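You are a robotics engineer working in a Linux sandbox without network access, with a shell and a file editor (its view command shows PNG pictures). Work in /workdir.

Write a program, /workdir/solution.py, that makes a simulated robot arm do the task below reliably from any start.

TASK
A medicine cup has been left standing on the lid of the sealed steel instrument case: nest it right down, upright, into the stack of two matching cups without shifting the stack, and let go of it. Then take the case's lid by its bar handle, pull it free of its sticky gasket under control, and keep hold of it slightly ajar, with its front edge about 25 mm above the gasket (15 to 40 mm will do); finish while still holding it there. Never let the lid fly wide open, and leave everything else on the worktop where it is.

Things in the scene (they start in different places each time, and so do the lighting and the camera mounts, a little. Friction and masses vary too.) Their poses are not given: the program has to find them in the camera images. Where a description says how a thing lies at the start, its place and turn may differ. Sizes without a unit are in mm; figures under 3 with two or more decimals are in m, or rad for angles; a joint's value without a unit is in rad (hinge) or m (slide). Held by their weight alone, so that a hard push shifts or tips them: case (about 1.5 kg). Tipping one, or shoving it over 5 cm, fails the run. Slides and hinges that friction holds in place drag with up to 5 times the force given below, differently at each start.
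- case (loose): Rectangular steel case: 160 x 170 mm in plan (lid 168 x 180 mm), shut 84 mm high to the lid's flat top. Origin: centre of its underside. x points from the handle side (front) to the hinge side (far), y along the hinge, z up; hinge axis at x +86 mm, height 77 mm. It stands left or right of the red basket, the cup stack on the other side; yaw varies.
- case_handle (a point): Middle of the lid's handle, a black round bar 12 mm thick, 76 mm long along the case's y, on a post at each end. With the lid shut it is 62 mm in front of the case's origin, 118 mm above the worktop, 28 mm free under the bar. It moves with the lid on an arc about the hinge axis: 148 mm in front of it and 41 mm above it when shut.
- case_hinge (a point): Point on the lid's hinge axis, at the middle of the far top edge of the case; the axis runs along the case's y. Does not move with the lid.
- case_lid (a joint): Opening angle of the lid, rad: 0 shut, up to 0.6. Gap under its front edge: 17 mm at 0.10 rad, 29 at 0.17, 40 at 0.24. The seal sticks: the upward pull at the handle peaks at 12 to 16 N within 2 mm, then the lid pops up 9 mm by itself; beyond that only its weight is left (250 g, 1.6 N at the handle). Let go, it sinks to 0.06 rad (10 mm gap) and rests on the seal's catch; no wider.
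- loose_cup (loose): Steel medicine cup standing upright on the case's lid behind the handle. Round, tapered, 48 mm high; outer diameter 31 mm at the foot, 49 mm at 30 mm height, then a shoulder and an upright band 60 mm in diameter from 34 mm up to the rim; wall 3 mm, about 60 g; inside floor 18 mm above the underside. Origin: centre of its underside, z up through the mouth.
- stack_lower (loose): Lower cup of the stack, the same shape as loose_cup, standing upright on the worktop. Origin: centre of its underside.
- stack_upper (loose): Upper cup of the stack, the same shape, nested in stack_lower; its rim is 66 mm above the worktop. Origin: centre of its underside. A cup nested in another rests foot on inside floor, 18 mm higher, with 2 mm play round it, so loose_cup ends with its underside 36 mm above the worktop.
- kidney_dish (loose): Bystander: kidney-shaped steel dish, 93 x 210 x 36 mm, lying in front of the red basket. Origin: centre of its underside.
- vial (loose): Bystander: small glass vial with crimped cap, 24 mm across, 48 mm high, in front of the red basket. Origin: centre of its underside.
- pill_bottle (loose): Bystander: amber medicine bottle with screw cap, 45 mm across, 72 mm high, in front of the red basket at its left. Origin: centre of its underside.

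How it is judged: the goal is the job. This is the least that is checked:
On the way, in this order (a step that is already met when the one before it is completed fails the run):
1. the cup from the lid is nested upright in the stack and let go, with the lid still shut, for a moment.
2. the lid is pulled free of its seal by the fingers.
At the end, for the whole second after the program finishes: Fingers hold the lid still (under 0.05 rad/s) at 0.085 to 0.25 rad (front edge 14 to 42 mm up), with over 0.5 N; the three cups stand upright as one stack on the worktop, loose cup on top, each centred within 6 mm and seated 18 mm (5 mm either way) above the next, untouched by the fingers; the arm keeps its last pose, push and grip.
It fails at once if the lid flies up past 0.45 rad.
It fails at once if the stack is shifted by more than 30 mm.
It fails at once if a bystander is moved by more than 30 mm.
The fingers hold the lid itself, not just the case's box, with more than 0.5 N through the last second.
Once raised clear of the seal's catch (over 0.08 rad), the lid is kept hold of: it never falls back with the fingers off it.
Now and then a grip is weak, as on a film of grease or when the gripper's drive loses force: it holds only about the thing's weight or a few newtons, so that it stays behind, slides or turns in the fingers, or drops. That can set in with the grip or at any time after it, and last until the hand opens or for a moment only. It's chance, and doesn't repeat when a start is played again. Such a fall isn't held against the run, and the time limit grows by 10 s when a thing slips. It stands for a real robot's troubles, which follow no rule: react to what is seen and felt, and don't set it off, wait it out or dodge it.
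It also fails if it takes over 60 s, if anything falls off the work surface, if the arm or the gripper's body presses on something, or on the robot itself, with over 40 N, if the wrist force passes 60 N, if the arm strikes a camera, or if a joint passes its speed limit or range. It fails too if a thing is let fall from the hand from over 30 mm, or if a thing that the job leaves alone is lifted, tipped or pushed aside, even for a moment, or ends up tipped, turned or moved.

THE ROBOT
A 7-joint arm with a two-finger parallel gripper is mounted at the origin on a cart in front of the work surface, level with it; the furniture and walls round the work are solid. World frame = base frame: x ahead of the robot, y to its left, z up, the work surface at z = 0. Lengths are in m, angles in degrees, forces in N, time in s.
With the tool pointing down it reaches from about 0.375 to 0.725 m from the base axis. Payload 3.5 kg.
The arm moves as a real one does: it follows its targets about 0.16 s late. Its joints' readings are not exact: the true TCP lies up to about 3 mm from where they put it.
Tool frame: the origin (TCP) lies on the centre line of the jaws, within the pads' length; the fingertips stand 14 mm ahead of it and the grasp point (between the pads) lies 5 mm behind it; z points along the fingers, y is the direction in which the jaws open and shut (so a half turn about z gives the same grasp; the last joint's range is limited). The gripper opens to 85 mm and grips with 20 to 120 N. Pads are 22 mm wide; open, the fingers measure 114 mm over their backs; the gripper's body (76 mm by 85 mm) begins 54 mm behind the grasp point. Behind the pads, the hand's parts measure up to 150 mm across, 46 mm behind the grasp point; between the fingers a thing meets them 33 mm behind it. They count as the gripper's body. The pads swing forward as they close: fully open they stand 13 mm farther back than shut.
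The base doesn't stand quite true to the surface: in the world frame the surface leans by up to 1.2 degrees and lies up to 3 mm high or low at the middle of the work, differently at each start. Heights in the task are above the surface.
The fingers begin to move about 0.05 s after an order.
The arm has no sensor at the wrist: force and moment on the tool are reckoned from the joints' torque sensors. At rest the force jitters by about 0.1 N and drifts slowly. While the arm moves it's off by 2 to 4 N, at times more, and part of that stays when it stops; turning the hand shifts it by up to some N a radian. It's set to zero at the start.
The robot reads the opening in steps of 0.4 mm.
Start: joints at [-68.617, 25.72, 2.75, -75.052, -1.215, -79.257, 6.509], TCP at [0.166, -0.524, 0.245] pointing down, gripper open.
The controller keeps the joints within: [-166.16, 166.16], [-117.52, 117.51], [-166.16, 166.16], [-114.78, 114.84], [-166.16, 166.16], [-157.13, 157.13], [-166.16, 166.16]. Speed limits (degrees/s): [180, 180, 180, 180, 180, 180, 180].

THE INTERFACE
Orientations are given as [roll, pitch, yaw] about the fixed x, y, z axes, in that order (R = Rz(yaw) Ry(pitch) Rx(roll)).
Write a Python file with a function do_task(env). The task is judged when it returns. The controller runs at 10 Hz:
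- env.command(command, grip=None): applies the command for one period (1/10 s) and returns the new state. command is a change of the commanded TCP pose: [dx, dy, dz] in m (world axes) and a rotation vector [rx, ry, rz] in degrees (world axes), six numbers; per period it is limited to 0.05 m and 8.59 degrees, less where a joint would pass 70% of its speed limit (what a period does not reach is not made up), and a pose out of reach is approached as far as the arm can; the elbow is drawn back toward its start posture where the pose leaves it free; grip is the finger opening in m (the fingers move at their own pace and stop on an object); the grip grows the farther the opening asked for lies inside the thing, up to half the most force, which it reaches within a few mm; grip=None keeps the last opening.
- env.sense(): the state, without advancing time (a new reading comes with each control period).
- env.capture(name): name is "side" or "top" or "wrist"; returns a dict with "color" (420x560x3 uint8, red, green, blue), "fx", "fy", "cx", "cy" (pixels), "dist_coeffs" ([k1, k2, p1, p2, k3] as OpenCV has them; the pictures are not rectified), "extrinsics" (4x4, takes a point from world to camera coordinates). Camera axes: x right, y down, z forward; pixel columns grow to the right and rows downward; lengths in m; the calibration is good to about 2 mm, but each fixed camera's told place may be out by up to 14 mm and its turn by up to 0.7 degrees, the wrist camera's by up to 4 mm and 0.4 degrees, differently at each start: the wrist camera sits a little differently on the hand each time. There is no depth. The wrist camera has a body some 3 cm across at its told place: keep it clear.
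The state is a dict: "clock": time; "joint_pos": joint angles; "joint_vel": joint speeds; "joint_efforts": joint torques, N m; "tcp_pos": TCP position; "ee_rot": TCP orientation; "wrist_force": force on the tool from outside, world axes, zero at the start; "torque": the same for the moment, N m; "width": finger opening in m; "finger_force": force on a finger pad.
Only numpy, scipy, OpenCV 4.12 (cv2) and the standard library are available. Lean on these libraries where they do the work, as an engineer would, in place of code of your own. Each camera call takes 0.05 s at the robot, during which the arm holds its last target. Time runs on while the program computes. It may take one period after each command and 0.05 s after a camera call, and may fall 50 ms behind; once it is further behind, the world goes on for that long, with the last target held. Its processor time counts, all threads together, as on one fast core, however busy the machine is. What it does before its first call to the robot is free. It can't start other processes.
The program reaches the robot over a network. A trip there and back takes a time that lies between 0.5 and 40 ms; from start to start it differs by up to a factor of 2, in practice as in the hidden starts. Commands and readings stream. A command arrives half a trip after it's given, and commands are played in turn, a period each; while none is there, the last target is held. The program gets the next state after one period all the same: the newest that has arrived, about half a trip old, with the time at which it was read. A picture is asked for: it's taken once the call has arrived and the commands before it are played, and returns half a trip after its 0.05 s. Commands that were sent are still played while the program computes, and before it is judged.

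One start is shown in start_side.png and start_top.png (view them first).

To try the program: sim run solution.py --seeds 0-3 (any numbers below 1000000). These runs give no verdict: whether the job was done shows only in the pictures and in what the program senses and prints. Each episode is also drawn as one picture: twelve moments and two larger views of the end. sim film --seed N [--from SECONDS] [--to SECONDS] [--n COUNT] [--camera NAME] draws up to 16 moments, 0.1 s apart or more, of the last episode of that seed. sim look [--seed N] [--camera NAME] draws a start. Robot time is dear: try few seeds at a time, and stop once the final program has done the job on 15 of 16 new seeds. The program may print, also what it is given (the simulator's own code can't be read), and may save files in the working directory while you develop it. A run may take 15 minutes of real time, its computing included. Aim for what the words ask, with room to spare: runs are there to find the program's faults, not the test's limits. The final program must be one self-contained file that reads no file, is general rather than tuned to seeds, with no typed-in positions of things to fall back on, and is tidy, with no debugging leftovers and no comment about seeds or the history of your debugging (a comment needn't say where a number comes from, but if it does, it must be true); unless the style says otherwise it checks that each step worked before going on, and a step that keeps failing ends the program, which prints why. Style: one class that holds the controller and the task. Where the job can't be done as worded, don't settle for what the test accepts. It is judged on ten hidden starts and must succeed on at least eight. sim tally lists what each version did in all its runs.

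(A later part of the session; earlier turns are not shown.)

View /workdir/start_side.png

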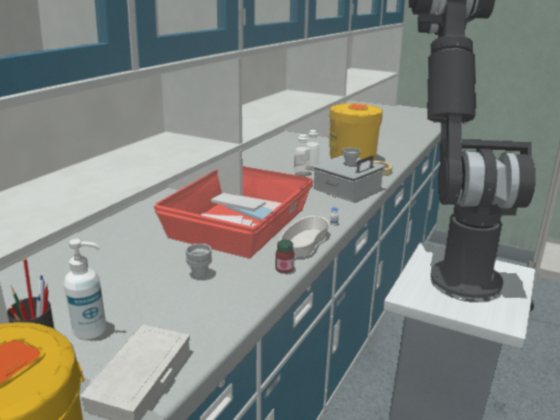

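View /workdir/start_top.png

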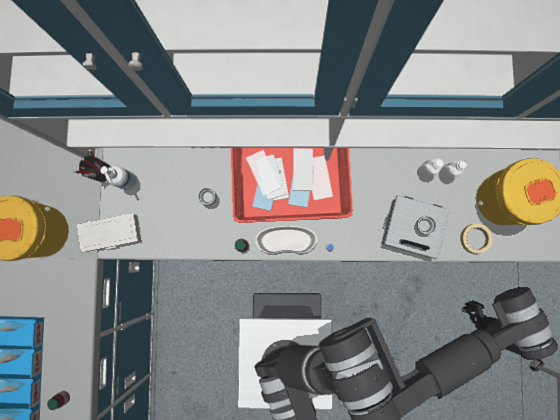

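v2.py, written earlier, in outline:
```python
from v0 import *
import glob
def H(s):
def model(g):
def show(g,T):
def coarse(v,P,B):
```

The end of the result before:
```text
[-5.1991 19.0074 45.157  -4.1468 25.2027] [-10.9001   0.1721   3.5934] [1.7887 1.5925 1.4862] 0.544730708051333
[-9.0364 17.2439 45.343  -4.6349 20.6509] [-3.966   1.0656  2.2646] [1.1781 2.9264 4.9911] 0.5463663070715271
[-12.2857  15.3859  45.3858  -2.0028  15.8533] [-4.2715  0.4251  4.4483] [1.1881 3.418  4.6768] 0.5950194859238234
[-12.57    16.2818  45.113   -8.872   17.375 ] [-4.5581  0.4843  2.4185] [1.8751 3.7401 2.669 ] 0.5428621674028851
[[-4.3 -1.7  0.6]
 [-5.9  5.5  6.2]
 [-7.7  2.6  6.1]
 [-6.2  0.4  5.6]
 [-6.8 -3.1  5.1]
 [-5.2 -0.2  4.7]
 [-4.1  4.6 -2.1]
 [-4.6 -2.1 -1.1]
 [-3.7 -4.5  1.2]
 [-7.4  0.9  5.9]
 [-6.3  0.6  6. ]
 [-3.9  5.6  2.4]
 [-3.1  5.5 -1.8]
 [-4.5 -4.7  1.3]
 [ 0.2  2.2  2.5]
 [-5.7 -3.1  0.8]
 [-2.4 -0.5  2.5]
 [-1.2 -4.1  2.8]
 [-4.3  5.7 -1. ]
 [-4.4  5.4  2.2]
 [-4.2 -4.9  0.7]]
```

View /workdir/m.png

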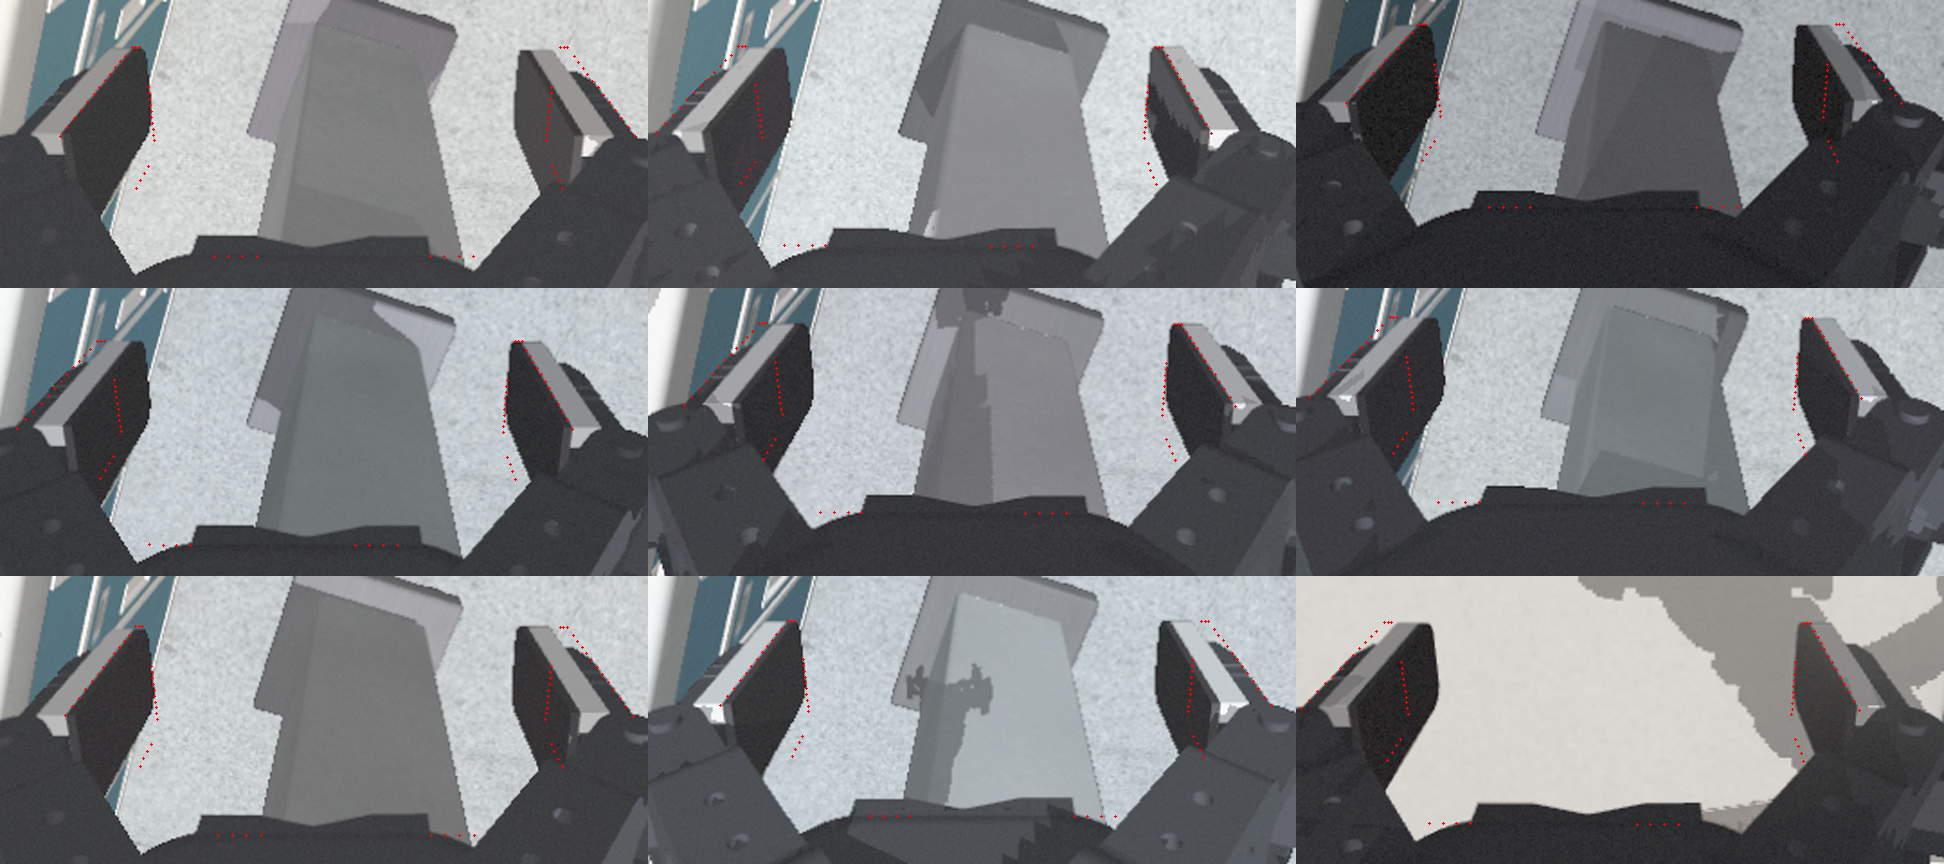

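```bash
cd /workdir; cat > v3.py <<'E'
from v2 import *
import v2
def model(g):
    Zt,X,Y2,X3,Y=g
    S=[((-6,Y,Zt),(7,Y,Zt),(0,-1,0),12),((X,Y2,Zt-32),(X,Y2,Zt-4),(0,1,0),12),((X3,Y,Zt-16),(X3,Y,Zt-5),(0,-1,0),6),((X,Y+1,Zt),(X,Y+2.5,Zt),(1,0,0),4)]
    P=np.vstack([np.linspace(a,b,n) for a,b,c,n in S])/1000;B=np.vstack([[c]*n for a,b,c,n in S])*1.
    return np.vstack([P,P*[1,-1,1]]),np.vstack([B,B*[1,-1,1]])
v2.model=model
g=np.array([0,11,44.5,-11,42.7])
P,B=model(g)
T=np.array([coarse(v,P,B) for v in V]);print((T*1000).round(1))
def G(x): return [x[0],x[1],x[2],-x[1],42.7]
x=g[:3]
for reach in (4,2,2):
    D=[edges(v,model(G(x))[0]+t,B,reach) for v,t in zip(V,T)]
    def f(x):
        P=model(G(x))[0];T=x[3:].reshape(-1,3)
        return np.concatenate([w*((proj(v,P+t/1000)-q)*n).sum(1) for v,t,(q,n,w) in zip(V,T,D)]+[T.ravel()*.05])
    s=least_squares(f,np.r_[x,T.ravel()*1000],loss='soft_l1',f_scale=.4);x=s.x[:3];T=s.x[3:].reshape(-1,3)/1000
    print(x,T.mean(0)*1000,T.std(0)*1000,s.fun.std())
print((T*1000).round(1));show(G(x),T)
print(s.fun[:68*21].reshape(21,68).mean(0).round(1))
E
python3 v3.py
```

View /workdir/m.png

```text
[[-3.8  1.5 -1.5]
 [-5.2  1.5  1.5]
 [-1.5  3.  -3. ]
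 [ 0.   0.8 -3.8]
 [-0.8 -3.  -3. ]
 [ 0.8  0.  -3. ]
 [-3.8  0.  -2.2]
 [-3.8  1.5 -3.8]
 [-3.  -1.5  0. ]
 [-1.5  0.8 -1.5]
 [-0.8  0.8 -0.8]
 [-3.   1.5  0. ]
 [-2.2  1.5 -4.5]
 [-3.8 -1.5 -0.8]
 [ 0.8 -2.2  1.5]
 [-4.5  0.  -2.2]
 [-1.5  3.   0.8]
 [ 0.  -0.8  0.8]
 [-3.8  1.5 -3. ]
 [-4.5  0.8  1.5]
 [-3.  -2.2 -1.5]]
[ 1.0052  5.1172 45.7354] [1.9493 0.1998 0.0079] [1.7397 1.5819 1.6388] 0.5995576125518045
[-1.2924  9.5131 45.0247] [-1.5735  0.2301  0.0083] [1.7356 1.5886 1.6722] 0.4674923861077734
[-1.0938 12.0987 45.3584] [-4.1824  0.167   0.0068] [1.7852 1.5942 1.6766] 0.4931508318562973
[[-5.3  1.6 -0.2]
 [-6.8  1.7  2.1]
 [-3.7  2.6 -0.8]
 [-2.2  0.3 -2.2]
 [-2.8 -3.  -1.6]
 [-1.1 -0.1 -2. ]
 [-5.7 -0.1 -1.4]
 [-5.8  1.2 -2. ]
 [-4.6 -1.5  0.7]
 [-3.5  0.9 -0.9]
 [-2.2  0.6 -0.2]
 [-5.1  1.2  2.2]
 [-4.4  0.9 -2.7]
 [-5.4 -1.8  0.6]
 [-0.5 -2.4  2.2]
 [-6.6 -0.2 -0.5]
 [-3.4  3.   2.5]
 [-1.9 -1.2  2.2]
 [-5.8  1.1 -0.6]
 [-6.   0.8  2.5]
 [-5.1 -2.1  0.2]]
[ 0.2  0.2  0.2  0.2  0.2  0.2  0.2  0.2  0.2  0.2  0.2  0.2 -0.  -0.   0.   0.1  0.1  0.2  0.1  0.2  0.2  0.2  0.3  0.2  0.  -0.1  0.1 -0.2 -0.1 -0.1 -0.1 -0.1 -0.   0.  -0.5 -0.4 -0.3 -0.4 -0.3
 -0.4 -0.3 -0.2 -0.4 -0.4 -0.4 -0.1 -0.1 -0.2 -0.1 -0.1 -0.1 -0.1 -0.1 -0.1 -0.1 -0.1 -0.2 -0.1  0.9  1.   0.9  0.8  0.5  0.3  0.  -0.  -0.1  0.2]
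```

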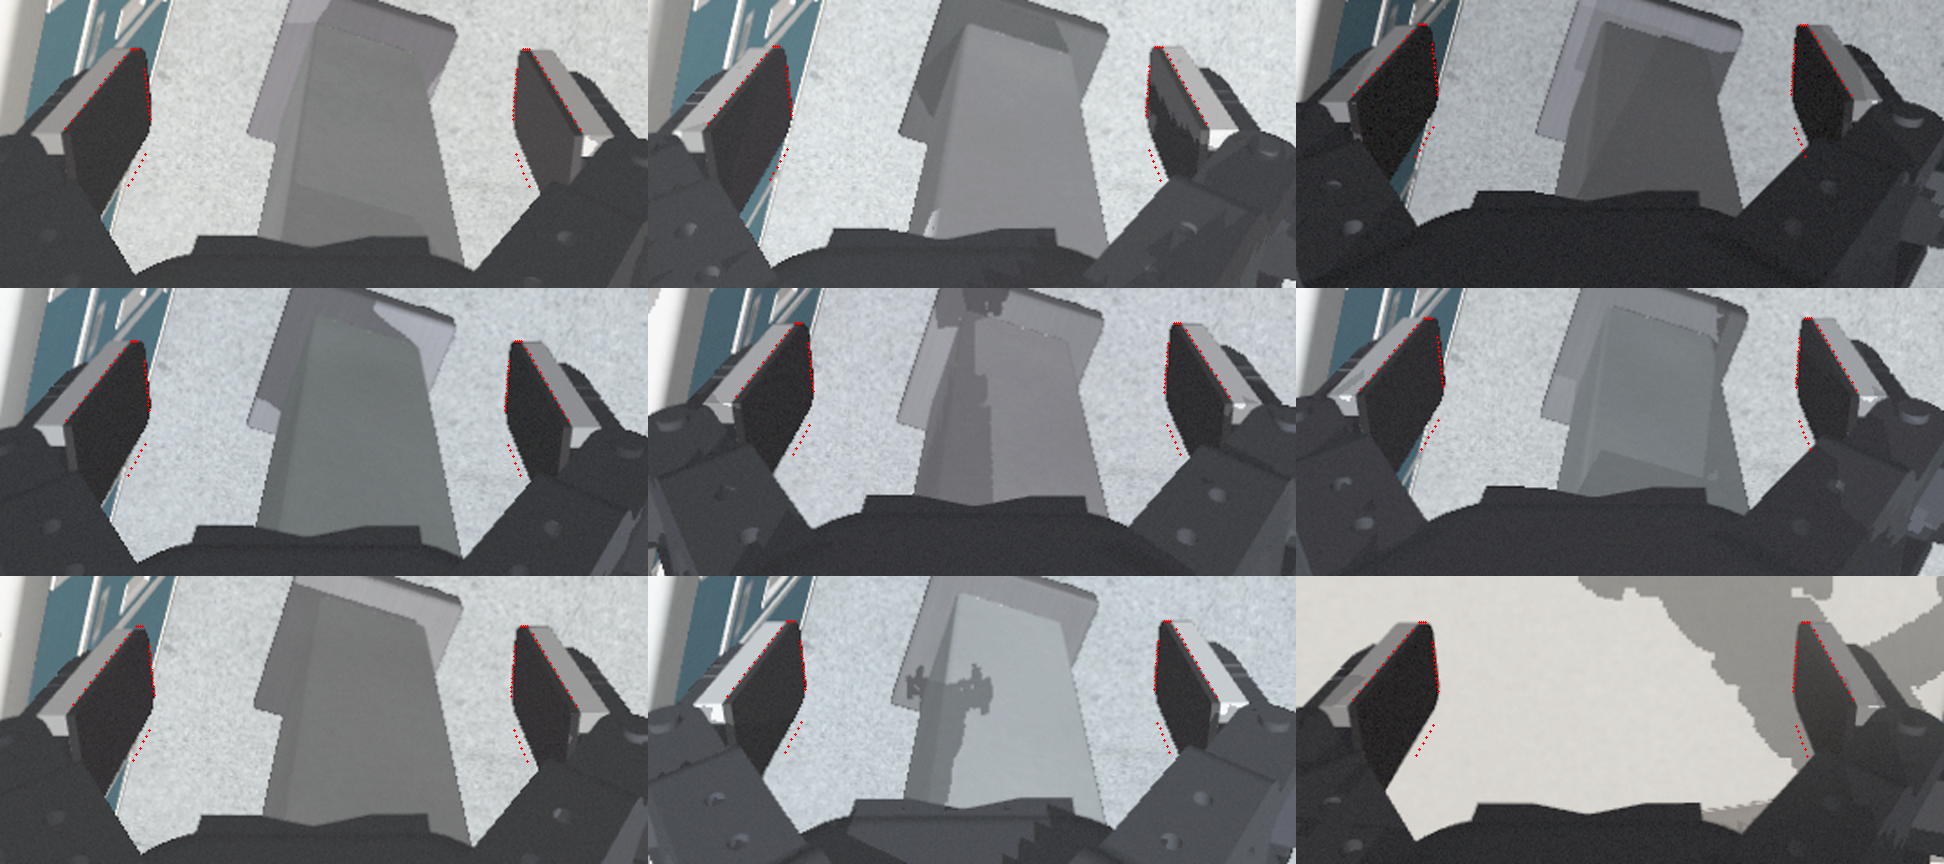

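```bash
cd /workdir; sed -i 's/^g=np.array(\[0,11,44.5,-11,42.7\])/g=np.array([-1.1,7.9,45.3,-12.5,42.7])/; s/^def G(x).*/def G(x): return [x[0],x[1],x[2],x[3],42.7]/; s/^x=g\[:3\]/x=g[:4]/; s/x\[3:\].resh/x[4:].resh/g; s/x=s.x\[:3\]/x=s.x[:4]/; s/\[T.ravel()\*.05\]/[T.mean(0)*3]/' v3.py; python3 v3.py | tail -28
```

```text
 [-2.2  0.8  3. ]
 [-0.8 -2.2  0. ]]
[ -2.3162  15.6787  44.701  -10.816 ] [-7.2399  0.2646  0.    ] [1.7259 1.5837 1.6483] 0.707213585598695
[-1.0644 13.5779 45.4221 -8.4422] [-5.6739  0.118   0.    ] [1.7801 1.5991 1.7143] 0.7158142791906269
[-2.1586 19.5718 44.8891 -0.285 ] [-11.2233   0.2265  -0.    ] [1.7698 1.5841 1.7438] 1.0149497061521378
[[-12.4   1.7  -0.2]
 [-13.7   1.7   2. ]
 [-10.7   2.7  -0.7]
 [ -9.3   0.4  -2. ]
 [ -9.8  -3.   -1.6]
 [ -8.2  -0.1  -2. ]
 [-12.7  -0.   -1.3]
 [-12.8   1.2  -2. ]
 [-11.6  -1.5   0.6]
 [-10.4   0.9  -1.1]
 [ -9.3   0.7   0.1]
 [-12.2   1.2   2.3]
 [-11.4   1.   -2.8]
 [-12.4  -1.7   0.7]
 [ -7.6  -2.3   2.3]
 [-13.6  -0.1  -0.4]
 [-10.5   3.    2.6]
 [ -8.9  -1.1   2.3]
 [-12.9   1.1  -1.8]
 [-13.    0.8   2.6]
 [-12.2  -2.    0.3]]
[ 0.8  0.5  0.2  0.  -0.1  0.   0.   0.  -0.  -0.1 -0.   0.1  0.1  0.2  0.1  0.1  0.1  0.1  0.1  0.2  0.1  0.   0.1  0.1 -0.2 -0.1 -0.2 -0.1  0.   0.1  0.  -0.1 -0.1  0.1  0.8  0.4 -0.  -0.3 -0.4
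 -0.2 -0.3 -0.2 -0.2 -0.3 -0.4 -0.1  0.   0.1  0.  -0.  -0.  -0.1 -0.1 -0.1 -0.1 -0.2 -0.2 -0.2 -0.7 -0.3 -0.4 -0.1 -0.2 -0.3 -0.  -0.1 -0.2  0. ]
```

```bash
cd /workdir; cat > v4.py <<'E'
from v2 import *
import v2
def model(g):
    Zt,X,Y2,X3=g;Y=42.7
    S=[((-7,Y,Zt),(4,Y,Zt),(0,-1,0),12),((X,Y2,Zt-32),(X,Y2,Zt-4),(0,1,.0),12),((X3,Y,Zt-16),(X3,Y,Zt-5),(0,-1,0),6),((X,Y+1,Zt),(X,Y+2.5,Zt),(1,0,0),4)]
    P=np.vstack([np.linspace(a,b,n) for a,b,c,n in S])/1000;B=np.vstack([[c]*n for a,b,c,n in S])*1.;D=np.vstack([[np.subtract(b,a)]*n for a,b,c,n in S])*1.
    m=lambda P:np.vstack([P,P*[1,-1,1]])
    return m(P),m(B),m(D)
def trueB(v,P,B,D):
    eye=np.linalg.inv(v['E'])[:3,3]; N=np.cross(D,P-eye); N/=np.linalg.norm(N,axis=1)[:,None]
    return N*np.sign((N*B).sum(1))[:,None]
v2.model=lambda g:model(g)[:2]
g=np.array([-1.1,8,45.3,-12])
P,B,D=model(g)
T=np.array([coarse(v,P,B) for v in V])
for reach in (4,3,2,2):
    E=[edges(v,model(g)[0]+t,trueB(v,P,B,D),reach) for v,t in zip(V,T)]
    def f(x):
        P=model(x[:4])[0];T=x[4:].reshape(-1,3);T=T-T.mean(0)
        return np.concatenate([w*((proj(v,P+t/1000)-q)*n).sum(1) for v,t,(q,n,w) in zip(V,T,E)]+[x[4:].reshape(-1,3).mean(0)])
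    s=least_squares(f,np.r_[g,T.ravel()*1000],loss='soft_l1',f_scale=.4);g=s.x[:4];T=s.x[4:].reshape(-1,3)/1000;T-=T.mean(0)
    print(g,T.std(0)*1000,s.fun.std())
print((T*1000).round(1)[-3:], np.linalg.norm(T,axis=1).round(4));show(g,T)
print(s.fun[:68*21].reshape(21,68).mean(0).round(1))
E
python3 v4.py
```

```text
[  0.1642   7.3024  45.7618 -12.6706] [1.7883 1.6041 1.6635] 0.6257892049768774
[  0.2815   7.2531  45.8276 -12.671 ] [1.7987 1.6125 1.6842] 0.5819253130850544
[  0.3329   7.2295  45.8454 -12.6681] [1.8009 1.6149 1.6883] 0.5262353291072666
[  0.3519   7.2227  45.8504 -12.6686] [1.8014 1.6154 1.691 ] 0.5220700177000221
[[-1.7  1.  -1.5]
 [-1.8  0.6  2.1]
 [-1.  -2.2  0.2]] [0.0019 0.0039 0.0026 0.003  0.0039 0.0034 0.002  0.0028 0.0022 0.0016 0.002  0.0026 0.0026 0.0024 0.005  0.0025 0.0039 0.0037 0.0025 0.0028 0.0024]
[ 0.8  0.9  0.9  0.9  0.9  0.8  0.8  0.9  0.8  0.9  0.9  0.8 -0.3 -0.2 -0.1 -0.2 -0.1 -0.1 -0.1 -0.  -0.1 -0.1 -0.   0.   0.7  0.5  0.6  0.6  0.7  0.7  0.3 -0.1 -0.1 -0.  -0.2 -0.3 -0.3 -0.3 -0.3
 -0.4 -0.4 -0.4 -0.4 -0.3 -0.3 -0.5  0.1  0.1  0.1  0.1  0.2  0.2  0.1  0.1  0.1  0.1  0.1  0.1 -0.5 -0.4 -0.4 -0.5 -0.5 -0.3 -0.  -0.  -0.1 -0.2]
```

```bash
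cd /workdir; sed -i 's/Zt,X,Y2,X3=g;Y=42.7/Zt,X,Y2,X3,Y=g/; s/g=np.array(\[-1.1,8,45.3,-12\])/g=np.array([0,7.5,45.5,-12.5,42.7])/; s/x\[:4\]/x[:5]/g; s/x\[4:\]/x[5:]/g; s/\[x\[5:\].reshape(-1,3).mean(0)\]/[x[5:].reshape(-1,3).mean(0),[x[0]-1]]/' v4.py; python3 v4.py
```

```text
[  3.6806   5.7093  46.9991 -15.1863  44.0704] [1.8304 1.6452 1.6948] 0.41015721119864823
[  3.8533   5.6508  47.0252 -15.126   44.0496] [1.8409 1.6472 1.6873] 0.4049958157350525
[  3.815    5.6777  47.0013 -15.0974  44.0329] [1.8399 1.6471 1.6839] 0.38275571456238344
[  3.8056   5.6835  46.9954 -15.093   44.0297] [1.839  1.6473 1.6822] 0.3815699610813198
[[-1.7  0.9 -1.2]
 [-1.8  0.6  2.4]
 [-1.  -2.3  0.3]] [0.0019 0.0039 0.0027 0.0029 0.004  0.0036 0.0021 0.0029 0.0019 0.0014 0.0021 0.0026 0.0027 0.0024 0.0051 0.0026 0.0039 0.0036 0.0023 0.0031 0.0025]
[ 0.2  0.2  0.2  0.2  0.3  0.3  0.3  0.3  0.3  0.2  0.3  0.5  0.2  0.2  0.2  0.3  0.3  0.3  0.3  0.3  0.3  0.3  0.3  0.3  0.1  0.   0.1  0.1  0.1  0.2  0.1  0.1  0.1  0.1 -0.3 -0.3 -0.3 -0.3 -0.4
 -0.4 -0.4 -0.3 -0.3 -0.4 -0.4 -0.1 -0.3 -0.3 -0.3 -0.3 -0.2 -0.3 -0.3 -0.3 -0.3 -0.3 -0.3 -0.3 -0.2 -0.  -0.1 -0.2 -0.1 -0.1  0.1  0.2  0.1 -0. ]
```

```bash
cd /workdir; cat > solution.py <<'E'
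"""Nest the medicine cup in the stack, then pull the case's lid ajar and hold it.

The top camera gives rough places, the wrist camera exact ones, by fitting the
known outlines of the things to the edges in its pictures. Units: m, rad, N.
A cup's place is the centre of its rim.
"""
from types import SimpleNamespace

import cv2
import numpy as np
from scipy.optimize import least_squares
from scipy.spatial.transform import Rotation

MM = 1e-3
X, Y, Z = np.eye(3)

CUP_HEIGHT = 48 * MM
NEST_STEP = 18 * MM
STACK_TOP = 66 * MM
LID_TOP = 84 * MM
# Edges of a cup: radius, depth below the rim, +1 if brighter on the outer side.
RIM_INNER = (27.0 * MM, 0.0, 1)
FLOOR_EDGE = (17.5 * MM, 29.0 * MM, -1)
CUP_EDGES = (RIM_INNER, FLOOR_EDGE, (26.8 * MM, 12.0 * MM, -1), (21.6 * MM, 16.3 * MM, 1))

BAR_HEIGHT = 118 * MM
BAR_RADIUS = 6 * MM
BAR_HALF = 44 * MM
BAR_TO_HINGE = np.array([148, 0, -41]) * MM
LID_CATCH = 0.06
LID_AJAR = 0.15

# Edges of an open pad as the wrist camera sees them (tool frame, mm): ends, bright side.
PAD_EDGES = (((-7, 42.7, 0), (4, 42.7, 0), -Y, 12), ((7.5, 45.6, -32), (7.5, 45.6, -4), Y, 12),
             ((-12.6, 42.7, -16), (-12.6, 42.7, -5), -Y, 6), ((7.5, 43.7, 0), (7.5, 45.2, 0), X, 4))
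OPEN = 85 * MM
CUP_GRIP = 50 * MM
CUP_GRIP_DEPTH = 6 * MM      # TCP below the rim: the pads cover the band and no more
BAR_GRIP_DEPTH = 6 * MM      # TCP below the bar: the bar lies in the middle of the pads

TRAVEL_HEIGHT = 0.20
MIN_REACH = 0.40
MAX_TURN_RATE = np.radians(70)
PERIOD = 0.1
TRIES = 4


class CupAndLid:
    """Arm controller, vision and task."""

    def __init__(self, env):
        self.env = env
        self.state = env.sense()
        self.pos, self.rot = self.hand()      # the commanded pose
        self.camera_shift = np.zeros(3)       # error of the wrist camera's told place, tool frame
        self.camera_place = None              # wrist camera in the tool frame
        self.side = None                      # +1: case on the left, -1: on the right
        self.bar = self.case_yaw = self.stack = self.cup = None

    def say(self, text):
        print(f"{self.state['clock']:5.1f} s  {text}")

    # ------------------------------------------------------------------ motion

    @staticmethod
    def down(yaw):
        return Rotation.from_euler("xyz", [np.pi, 0, yaw])

    def hand(self):
        return (np.array(self.state["tcp_pos"]),
                Rotation.from_euler("xyz", self.state["ee_rot"], degrees=True))

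    def step(self, pos=None, rot=None, grip=None):
        pos = self.pos if pos is None else pos
        rot = self.rot if rot is None else rot
        turn = (rot * self.rot.inv()).as_rotvec(degrees=True)
        self.state = self.env.command(np.r_[pos - self.pos, turn], grip)
        self.pos, self.rot = pos, rot

    def wait(self, periods, grip=None):
        for _ in range(periods):
            self.step(grip=grip)

    def settle(self):
        """Let the free arm come to rest and take its reading as the commanded pose."""
        self.wait(4)
        self.pos, self.rot = self.hand()

    def move(self, pos, rot=None, speed=0.4, grip=None, until=None):
        """Move smoothly along a line, bent round the base if need be. False if `until` stopped it."""
        start, start_rot = self.pos, self.rot
        turn = np.zeros(3) if rot is None else (rot * start_rot.inv()).as_rotvec()
        way = np.linalg.norm(pos - start)
        seconds = max(1.5 * way / speed, 1.5 * np.linalg.norm(turn) / MAX_TURN_RATE, 2 * way ** 0.5)
        nearest = min(MIN_REACH, np.hypot(*start[:2]), np.hypot(*pos[:2]))
        for t in np.linspace(0, 1, int(seconds / PERIOD) + 3)[1:]:
            share = t * t * (3 - 2 * t)
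            point = start + share * (pos - start)
            point[:2] *= max(1, nearest / np.hypot(*point[:2]))
            self.step(point, Rotation.from_rotvec(share * turn) * start_rot, grip)
            if until and until():
                return False
        return True

    def rise(self, height):
        if height > self.pos[2] + MM:
            self.move(np.r_[self.pos[:2], height])

    def reach_down(self, pos, rot, grip):
        """Come down on a grasp pose from above. False if the fingers land on something."""
        self.move(pos + 35 * MM * Z, rot, grip=grip)
        self.settle()
        rest = self.state["wrist_force"][2]
        self.move(np.r_[pos[:2], self.pos[2]], rot)
        if not self.move(pos, speed=0.07, until=lambda: self.state["wrist_force"][2] > rest + 10):
            self.move(pos + 35 * MM * Z)
            return False
        self.wait(2)
        return True

    def lower_to_contact(self, goal):
        """Creep down, steered on to `goal`, until a touch is felt or 4 mm past it."""
        forces = []
        while self.hand()[0][2] > goal[2] - 4 * MM:
            error = goal - self.hand()[0]
            drop = np.clip(0.2 * (self.pos[2] - goal[2] - 2 * MM), 0.7 * MM, 5 * MM)
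            self.step(self.pos + np.r_[0.2 * error[:2], -drop])
            forces.append(self.state["wrist_force"][2])
            if forces[-1] > np.median(forces[-6:]) + 4 or forces[-1] > forces[0] + 10:
                self.step(np.r_[self.pos[:2], self.hand()[0][2]])
                return True
        return False

    def gripping(self, size):
        return abs(self.state["width"] - size) < 5 * MM and self.state["finger_force"] > 0

    # ------------------------------------------------------------------ vision

    def look(self, name="wrist"):
        shot = self.env.capture(name)
        pose = np.array(shot["extrinsics"])
        if name == "wrist":
            pose[:3, 3] += pose[:3, :3] @ self.hand()[1].apply(self.camera_shift)
        return SimpleNamespace(
            gray=cv2.cvtColor(shot["color"], cv2.COLOR_RGB2GRAY).astype(np.float32),
            matrix=np.array([[shot["fx"], 0, shot["cx"]], [0, shot["fy"], shot["cy"]], [0, 0, 1]]),
            distortion=np.array(shot["dist_coeffs"], float),
            rot=pose[:3, :3], shift=pose[:3, 3], eye=-pose[:3, :3].T @ pose[:3, 3])

    @staticmethod
    def project(view, points):
        seen = points.reshape(-1, 3) @ view.rot.T + view.shift
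        pixels = cv2.projectPoints(seen, np.zeros(3), np.zeros(3), view.matrix, view.distortion)[0]
        return pixels.reshape(*points.shape[:-1], 2)

    @staticmethod
    def plan_view(view, corner, size, cell):
        """Log brightness on the level plane through `corner`: columns along x, rows along y."""
        plane = np.c_[view.rot[:, :2] * cell, view.rot @ corner + view.shift]
        maps = cv2.initUndistortRectifyMap(view.matrix, view.distortion, np.linalg.inv(plane), np.eye(3),
                                           tuple(int(s / cell) + 1 for s in size), cv2.CV_32FC1)
        return np.log(cv2.remap(view.gray, *maps, cv2.INTER_LINEAR, borderMode=cv2.BORDER_REPLICATE) + 10)

    def spot_bar(self, view, centre, span, cell):
        """Best dark bar within `span` (x, y) of `centre`: its place, the case's yaw, its contrast."""
        margin = int(65 * MM / cell)
        corner = centre - np.r_[np.add(span, margin * cell), 0]
        plan = self.plan_view(view, corner, 2 * (centre - corner)[:2], cell)
        gx, gy = np.meshgrid(*[np.arange(-margin, margin + 1) * cell] * 2)
        best = (None, None, -np.inf)
        for yaw in np.radians(np.arange(-40, 41, 5)):
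            across, along = gx * np.cos(yaw) + gy * np.sin(yaw), gy * np.cos(yaw) - gx * np.sin(yaw)

            def mean(x, y, half_length):
                box = (abs(across - x * MM) < 3.5 * MM) & (abs(along - y * MM) < half_length * MM)
                return cv2.filter2D(plan, -1, box / box.sum())[margin:-margin, margin:-margin]

            around = [mean(14, 0, 38), mean(-14, 0, 38), mean(0, 56, 5), mean(0, -56, 5)]
            bar = np.maximum(mean(0, 20, 20), mean(0, -20, 20))
            _, score, _, peak = cv2.minMaxLoc(np.min(around, axis=0) - bar)
            if score > best[2]:
                best = (corner + np.r_[np.add(peak, margin) * cell, 0], yaw, score)
        return best

    def spot_cups(self, view, centre, span, cell):
        """Likeliest places of an upright cup within `span` (x, y) of `centre`, best first."""
        margin = int(32 * MM / cell)
        corner = centre - np.r_[np.add(span, margin * cell), 0]
        gx, gy = np.meshgrid(*[np.arange(-margin, margin + 1) * cell] * 2)
        radii = np.hypot(gx, gy) + 1e-9
        score = 1
        for radius, depth, bright in (RIM_INNER, FLOOR_EDGE):
            plan = self.plan_view(view, corner - depth * Z, 2 * (centre - corner)[:2], cell)
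            dx, dy = (cv2.Sobel(plan, -1, *order) for order in ((1, 0), (0, 1)))
            strength = np.hypot(dx, dy) + 0.2
            ring = np.exp(-((radii - radius) / cell) ** 2)
            ring *= bright / ring.sum() / radii
            match = cv2.filter2D(dx / strength, -1, ring * gx) + cv2.filter2D(dy / strength, -1, ring * gy)
            score = score * np.maximum(match[margin:-margin, margin:-margin], 0)
        places = []
        for _ in range(3):
            peak = cv2.minMaxLoc(score)[3]
            places.append(corner + np.r_[np.add(peak, margin) * cell, 0])
            cv2.circle(score, peak, margin, 0, -1)
        return places

    def edge_rays(self, view, points, bright):
        """Pixels of outline points, and unit steps in the picture toward their bright side."""
        pixels = self.project(view, points)
        normals = self.project(view, points + MM * bright) - pixels
        return pixels, normals / np.linalg.norm(normals, axis=-1, keepdims=True)

    def best_guess(self, view, outline, guesses):
        """The guess whose outline lies on the most edges."""
        points, bright, visible = map(np.array, zip(*map(outline, guesses)))
        pixels, normals = self.edge_rays(view, points, bright)
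        picture = cv2.GaussianBlur(np.log(view.gray + 10), (0, 0), 0.8)
        ahead, behind = (cv2.remap(picture, np.float32(pixels + s * normals), None, cv2.INTER_LINEAR)
                         for s in (1.5, -1.5))
        return guesses[np.argmax((np.tanh((ahead - behind) / 0.15) * visible).sum(1))]

    def fit(self, view, outline, guess, doubt, reaches=(4, 2.5, 1.5)):
        """Fit an outline to the picture's edges. Gives its parameters and the share of it found.

        `outline(parameters)` gives points, the directions to their bright side and which
        are in sight; `doubt` says how far each parameter may be from `guess`.
        """
        guess, doubt = np.array(guess, float), np.array(doubt, float)
        change = np.zeros(len(guess))
        for reach in reaches:
            points, bright, visible = outline(guess + change * doubt)
            if visible.sum() < 10:
                return guess, 0.0
            pixels, normals = self.edge_rays(view, points[visible], bright[visible])
            offsets = np.arange(-reach - 1, reach + 1.01, 0.25)
            samples = np.float32(pixels[:, None] + offsets[:, None] * normals[:, None])
            profile = cv2.remap(view.gray, samples, None, cv2.INTER_CUBIC, borderMode=cv2.BORDER_REPLICATE)
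            slope = profile[:, 6:] - profile[:, :-6]
            level = (profile[:, 6:] + profile[:, :-6] + 20)[:, 1:-1]
            before, at, after, offsets = slope[:, :-2], slope[:, 1:-1], slope[:, 2:], offsets[4:-4]
            merit = np.tanh(at / level / 0.03) * (at >= before) * (at > after) * np.exp(-0.5 * (offsets / reach) ** 2)
            peaks = offsets + 0.125 * (before - after) / np.minimum(before - 2 * at + after, -1e-6)
            weight = np.maximum(merit.max(1), 0)
            found = pixels + (peaks[np.arange(len(pixels)), merit.argmax(1)] * (weight > 0))[:, None] * normals

            def misses(change):
                return ((self.project(view, outline(guess + change * doubt)[0][visible]) - found) * normals).sum(1)

            change = least_squares(lambda c: np.r_[weight * misses(c), c], change,
                                   loss="soft_l1", f_scale=0.4, xtol=1e-3, ftol=1e-4, max_nfev=15).x
        return guess + change * doubt, np.mean((abs(misses(change)) < 1) & (weight > 0.3))

    @staticmethod
    def cup_axes(cup):
        """Orientation of a cup, whose parameters are its place and its tilt about x and y."""
        return Rotation.from_rotvec(np.r_[cup[3:], 0])

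    def cup_outline(self, view, cup):
        axes = self.cup_axes(cup).as_matrix()
        angles = np.linspace(0, 2 * np.pi, 40, endpoint=False)
        out = np.c_[np.cos(angles), np.sin(angles), 0 * angles]
        points = np.vstack([radius * out - depth * Z for radius, depth, _ in CUP_EDGES])
        bright = np.vstack([side * out for _, _, side in CUP_EDGES])
        sight = (view.eye - cup[:3]) @ axes - points
        at_mouth = points - sight * points[:, 2:] / sight[:, 2:]
        visible = (points[:, 2] == 0) | (np.linalg.norm(at_mouth, axis=1) < RIM_INNER[0] - 1.5 * MM)
        return cup[:3] + points @ axes.T, bright @ axes.T, visible

    def fit_standing_cup(self, view, near, span):
        """An upright cup within `span` of `near`, or None."""
        def outline(cup):
            return self.cup_outline(view, cup)

        rough = self.spot_cups(view, near, (span, span), 1.5 * MM)[0]
        ray = (view.eye - rough) / (view.eye - rough)[2]
        guesses = [np.r_[rough + ray * h, 0, 0] for h in np.arange(-24, 25, 3) * MM]
        cup, share = self.fit(view, outline, self.best_guess(view, outline, guesses), [0.02] * 3 + [0.005] * 2)
        self.say(f"  cup fit {np.round(cup, 4)} {share:.2f}")
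        return cup[:3] if share > 0.55 else None

    def fit_held_cup(self, expected):
        """The held cup's place and axis in the tool frame, looked for round `expected`; or None."""
        view = self.look()
        pos, rot = self.hand()

        def outline(cup):
            return self.cup_outline(view, cup)

        guesses = [np.r_[pos + rot.apply(expected + Z * slide), rot.apply(Y * tilt)[:2]]
                   for slide in np.arange(-2, 15, 2) * MM for tilt in np.radians(np.arange(-24, 25, 6))]
        cup, share = self.fit(view, outline, self.best_guess(view, outline, guesses), [0.01] * 3 + [0.1] * 2)
        place, axis = rot.inv().apply([cup[:3] - pos, self.cup_axes(cup).apply(Z)])
        self.say(f"  held {np.round(place, 4)} {np.round(axis, 3)} {share:.2f}")
        return (place, axis) if share > 0.45 and abs(place[1]) < 5 * MM else None

    @staticmethod
    def bar_outline(view, centre, axis, stretch, ends=True):
        spine = centre + np.linspace(*stretch, 24)[:, None] * axis
        across = np.cross(axis, view.eye - centre)
        across /= np.linalg.norm(across)
        points = [spine + BAR_RADIUS * across, spine - BAR_RADIUS * across]
        bright = [[across] * 24, [-across] * 24]
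        for way in (axis, -axis) if ends else ():
            cap = np.array([np.cos(a) * way + np.sin(a) * across for a in np.linspace(-1, 1, 7)])
            points.append(centre + (BAR_HALF - BAR_RADIUS) * way + BAR_RADIUS * cap)
            bright.append(cap)
        points = np.vstack(points)
        return points, np.vstack(bright), np.ones(len(points), bool)

    def fit_bar(self, view, near):
        """Place of the bar, at the height of `near`, and the case's yaw; or None."""
        def outline(bar):
            return self.bar_outline(view, bar[:3], self.down(bar[3]).apply(Y), (-32 * MM, 32 * MM))

        rough, yaw, _ = self.spot_bar(view, near, (35 * MM, 35 * MM), 2 * MM)
        bar, share = self.fit(view, outline, np.r_[rough, yaw], [0.01, 0.01, 0.001, 0.1], (7, 4, 2))
        self.say(f"  bar fit {np.round(bar, 4)} {share:.2f}")
        return (bar[:3], bar[3]) if share > 0.6 else None

    def fit_held_bar(self):
        """How far the held bar lies ahead of the TCP along the fingers, or None."""
        view = self.look()
        pos, rot = self.hand()

        def outline(bar):
            centre = pos + rot.apply([0, bar[0], bar[1]])
            return self.bar_outline(view, centre, rot.apply([1, bar[2], 0]), (20 * MM, 35 * MM), ends=False)

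        guesses = [np.array([y, z, 0]) * MM for y in (-1, 0, 1) for z in range(-12, 19, 3)]
        bar, share = self.fit(view, outline, self.best_guess(view, outline, guesses), [0.003, 0.05, 0.03])
        self.say(f"  held bar {np.round(bar, 4)} {share:.2f}")
        return bar[1] if share > 0.6 else None

    def calibrate_wrist(self):
        """Correct the wrist camera's told place by where it sees the open pads."""
        view = self.look()
        pos, rot = self.hand()
        points = np.vstack([np.linspace(a, b, n) for a, b, _, n in PAD_EDGES]) * MM
        along = np.vstack([[np.subtract(b, a)] * n for a, b, _, n in PAD_EDGES])
        sides = np.vstack([[side] * n for _, _, side, n in PAD_EDGES])
        points, along, sides = (rot.apply(np.vstack([a, a * [1, -1, 1]])) for a in (points, along, sides))
        bright = np.cross(along, pos + points - view.eye)
        bright *= np.sign((bright * sides).sum(1, keepdims=True)) / np.linalg.norm(bright, axis=1, keepdims=True)

        def outline(shift):
            return pos + points + shift, bright, np.ones(len(points), bool)

        guesses = np.mgrid[-4:5, -4:5, -4:5:2].reshape(3, -1).T * MM
        shift, share = self.fit(view, outline, self.best_guess(view, outline, guesses), [0.005] * 3)
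        self.say(f"  camera {np.round(rot.inv().apply(shift), 4)} {share:.2f}")
        if share > 0.7:
            self.camera_shift += rot.inv().apply(shift)
        return share > 0.7

    # -------------------------------------------------------------------- task

    def hover(self, place, rot, height, back=60 * MM, grip=None):
        """Stop with the wrist camera over `place`."""
        self.move(np.r_[(place - back * rot.apply(X))[:2], height], rot, grip=grip)
        self.settle()

    def stack_rot(self):
        """Jaws along x, clear of the basket; camera toward the middle of the worktop."""
        return self.down(self.side * np.pi / 2)

    def survey(self):
        """Find the case, the stack and the loose cup."""
        view = self.look("top")
        self.bar, self.case_yaw, contrast = self.spot_bar(
            view, np.array([0.47, 0, BAR_HEIGHT]), (0.17, 0.52), 2.5 * MM)
        if contrast < 0.15:
            raise RuntimeError("the top camera shows no handle")
        self.side = np.sign(self.bar[1])
        for rough in self.spot_cups(view, np.array([0.49, -self.side * 0.32, STACK_TOP]), (0.17, 0.18), 2 * MM):
            self.say(f"  rough {rough} {self.bar} {self.case_yaw} {contrast}")
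            self.hover(rough, self.stack_rot(), TRAVEL_HEIGHT, back=40 * MM)
            calibrated = self.calibrate_wrist()
            self.stack = self.fit_standing_cup(self.look(), rough, 45 * MM)
            if self.stack is not None:
                break
        else:
            raise RuntimeError("the stack is not to be found")
        self.hover(self.stack, self.stack_rot(), self.stack[2] + 55 * MM, back=15 * MM)
        if not calibrated and not self.calibrate_wrist():
            self.say("the pads are hard to see: going on with the camera's told place")
        self.stack = self.fit_standing_cup(self.look(), self.stack, 10 * MM)
        if self.stack is None:
            raise RuntimeError("the stack does not look like a cup from close by")
        self.rise(TRAVEL_HEIGHT)

        rot = self.down(self.case_yaw)
        behind_bar = np.r_[(self.bar + 85 * MM * rot.apply(X))[:2], LID_TOP + CUP_HEIGHT]
        self.hover(behind_bar, rot, TRAVEL_HEIGHT + 20 * MM)
        view = self.look()
        self.cup = self.fit_standing_cup(view, behind_bar, 70 * MM)
        if self.cup is None:
            raise RuntimeError("no cup is to be seen on the lid")
        bar = self.fit_bar(view, np.r_[self.bar[:2], self.cup[2] - CUP_HEIGHT - LID_TOP + BAR_HEIGHT])
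        if bar is None:
            raise RuntimeError("no handle is to be seen on the lid")
        self.bar, self.case_yaw = bar

    def pick_cup(self, rot):
        """Grip the standing cup by its band and lift it a little. Gives its hold, or None."""
        self.move(self.cup + 45 * MM * Z - 15 * MM * rot.apply(X), rot, grip=OPEN)
        self.settle()
        cup = self.fit_standing_cup(self.look(), self.cup, 10 * MM)
        if cup is None or not self.reach_down(cup - CUP_GRIP_DEPTH * Z, rot, OPEN):
            return None
        self.wait(4, CUP_GRIP)
        self.move(self.pos + 8 * MM * Z)
        self.wait(2)
        return self.fit_held_cup(-CUP_GRIP_DEPTH * Z) if self.gripping(58 * MM) else None

    def nest_cup(self, hold):
        """Carry the held cup to the stack, seat it and let go. False if it is lost on the way."""
        def lost():
            return not self.gripping(58 * MM)

        seat = self.stack + NEST_STEP * Z
        rot = self.stack_rot()
        above = seat - rot.apply(hold[0])
        carry = self.bar[2] + CUP_HEIGHT + 10 * MM
        if not (self.move(np.r_[self.pos[:2], carry], until=lost)
                and self.move(np.r_[above[:2], carry], rot, until=lost)
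                and self.move(above + 36 * MM * Z, until=lost)):
            return False
        self.settle()
        hold = self.fit_held_cup(hold[0])
        if hold is None:
            return False
        goal = seat - self.hand()[1].apply(hold[0])
        self.move(np.r_[goal[:2], self.pos[2]])
        touched = self.lower_to_contact(goal)
        self.say(f"  touched {touched} {self.hand()[0] - goal}")
        self.wait(3, 75 * MM)
        return True

    def cup_is_nested(self):
        self.rise(self.pos[2] + 40 * MM)
        self.hover(self.stack, self.stack_rot(), self.stack[2] + 73 * MM, back=15 * MM, grip=OPEN)
        top = self.fit_standing_cup(self.look(), self.stack + NEST_STEP * Z, 20 * MM)
        if top is None:
            return False
        self.say(f"top of the stack has moved by {np.round((top - self.stack) / MM, 1)} mm")
        return abs(top[2] - self.stack[2] - NEST_STEP) < 4 * MM

    def move_cup(self):
        hold = self.pick_cup(self.down(self.case_yaw))
        if hold is None or not self.nest_cup(hold) or not self.cup_is_nested():
            raise RuntimeError("cup")

    def swing_lid(self, hinge, axis, angle, rate):
        """Carry the hand, and the lid with it, by `angle` about the hinge. False if that goes wrong."""
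        count = int(abs(angle) / (rate * PERIOD)) + 1
        turn = Rotation.from_rotvec(axis * angle / count)
        rest = self.state["wrist_force"]
        for _ in range(count):
            self.step(hinge + turn.apply(self.pos - hinge), turn * self.rot)
            if not self.gripping(11 * MM) or np.linalg.norm(self.state["wrist_force"] - rest) > 35:
                return False
        self.wait(3)
        return True

    def open_lid(self):
        self.rise(TRAVEL_HEIGHT)
        rot = self.down(self.case_yaw + self.side * np.pi / 2)
        self.hover(self.bar, rot, TRAVEL_HEIGHT - 20 * MM, back=25 * MM)
        bar = self.fit_bar(self.look(), self.bar)
        if bar is None:
            raise RuntimeError("bar")
        self.bar, self.case_yaw = bar
        case = Rotation.from_euler("z", self.case_yaw)
        hinge, axis = self.bar + case.apply(BAR_TO_HINGE), case.apply(Y)
        rot = self.down(self.case_yaw + self.side * np.pi / 2)
        if not self.reach_down(self.bar - BAR_GRIP_DEPTH * Z, rot, 40 * MM):
            raise RuntimeError("bar2")
        self.wait(5, 0.0)
        self.fit_held_bar()
        self.swing_lid(hinge, axis, LID_CATCH, 0.05)
        self.fit_held_bar()
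        self.swing_lid(hinge, axis, LID_AJAR - LID_CATCH, 0.1)
        self.fit_held_bar()
        self.wait(3)
        self.fit_held_bar()

    def run(self):
        try:
            self.survey()
            self.move_cup()
            self.open_lid()
        except RuntimeError as reason:
            self.say(f"stopped: {reason}")


def do_task(env):
    CupAndLid(env).run()
E
cat > wrap.py <<'E'


import pickle as _pk, time as _t, traceback as _tb
class _Env:
    def __init__(s,e): s.e=e; s.log=[]; s.pics=[]; s.st=e.sense(); s.hook=None
    def sense(s): return s.e.sense()
    def command(s,c,grip=None):
        if s.hook: grip=s.hook(s,grip)
        s.st=s.e.command(c,grip); s.log.append((np.array(c),grip,s.st)); return s.st
    def capture(s,n):
        c=s.e.capture(n); s.pics.append((n,c,s.st)); return c
HOOK=None
def do_task(env):
    e=_Env(env); t=CupAndLid(e); e.task=t; e.hook=HOOK
    try: t.run()
    except Exception: _tb.print_exc(); print(_tb.format_exc())
    e.capture('side'); e.capture('top'); e.capture('wrist')
    n='/workdir/d/run_%d.pkl'%(_t.time()*10%1e7); print(n)
    _pk.dump((e.log,e.pics),open(n,'wb'))
E
cat > dev.sh <<'E'
cat solution.py wrap.py $2 > dev.py; sim run dev.py --seeds $1
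E
cat > t3.py <<'E'
import pickle,glob,time,numpy as np,cv2
from solution import *
O=[pickle.load(open(f,'rb')) for f in sorted(glob.glob('d/cap_*'))]
class E:
    def __init__(s,o): s.o=o
    def sense(s): return s.o['s']
    def capture(s,n): return s.o[n]
ims=[]
base=O[0]
for i in range(8,48):
    o=dict(base); o['top']=dict(base['top']); o['top']['color']=cv2.imread(f'pics/look_{i}.png')[...,::-1].copy(); O.append(o)
for k,o in enumerate(O):
    t=CupAndLid(E(o)); t0=time.process_time(); v=t.look('top')
    b,y,c=t.spot_bar(v,np.array([0.47, 0, BAR_HEIGHT]), (0.17, 0.52), 2.5 * MM); t1=time.process_time()
    s=t.spot_cups(v,np.array([0.49, -np.sign(b[1]) * 0.32, STACK_TOP]), (0.17, 0.18), 2 * MM)
    if k<20: print(b.round(3),round(np.degrees(y)),round(c,2),s[0].round(3),round(t1-t0,2),round(time.process_time()-t1,2))
    else:
        im=o['top']['color'][...,::-1].copy()
        for P,col in ((b,(0,255,0)),(s[0],(0,0,255))): cv2.circle(im,tuple(t.project(v,P[None])[0].astype(int)),3,col,-1)
        cv2.putText(im,'%.2f'%c,(260,170),0,.6,(0,0,0),2)
        ims.append(im[135:275,110:470])
cv2.imwrite('m.png',np.vstack([np.hstack(ims[i:i+5]) for i in range(0,40,5)]))
E
python3 t3.py
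```

View /workdir/m.png

```text
[ 0.405 -0.322  0.118] 15 1.03 [0.61  0.27  0.066] 0.64 0.02
[0.387 0.383 0.118] -15 1.18 [ 0.418 -0.358  0.066] 0.64 0.02
[ 0.442 -0.295  0.118] -15 1.0 [0.518 0.332 0.066] 0.66 0.02
[ 0.408 -0.37   0.118] -20 1.58 [0.602 0.258 0.066] 0.65 0.02
[0.402 0.35  0.118] -15 0.99 [ 0.496 -0.31   0.066] 0.68 0.02
[0.382 0.35  0.118] 5 0.94 [ 0.472 -0.378  0.066] 0.68 0.02
[ 0.422 -0.387  0.118] -10 1.3 [0.538 0.312 0.066] 0.67 0.02
[ 0.41  -0.4    0.118] -20 1.36 [0.528 0.26  0.066] 0.67 0.02
[ 0.48  -0.307  0.118] -5 1.4 [0.588 0.348 0.066] 0.7 0.02
[ 0.387 -0.33   0.118] -5 0.64 [0.326 0.404 0.066] 0.66 0.02
[0.487 0.332 0.118] -10 0.85 [ 0.464 -0.272  0.066] 0.62 0.02
[ 0.445 -0.367  0.118] -10 1.44 [0.488 0.27  0.066] 0.61 0.01
[0.412 0.298 0.118] -5 1.2 [ 0.324 -0.488  0.066] 0.6 0.02
[0.447 0.378 0.118] -10 0.76 [ 0.324 -0.48   0.066] 0.58 0.02
[ 0.43  -0.37   0.118] -5 1.05 [0.512 0.254 0.066] 0.62 0.02
[0.455 0.318 0.118] 5 1.01 [ 0.406 -0.424  0.066] 0.68 0.02
[ 0.422 -0.315  0.118] -15 1.42 [0.546 0.376 0.066] 0.72 0.02
[0.375 0.363 0.118] 0 1.31 [ 0.57  -0.394  0.066] 0.73 0.02
[0.418 0.325 0.118] -5 1.53 [ 0.584 -0.32   0.066] 0.65 0.02
[0.438 0.355 0.118] 0 1.04 [ 0.424 -0.214  0.066] 0.63 0.02
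```

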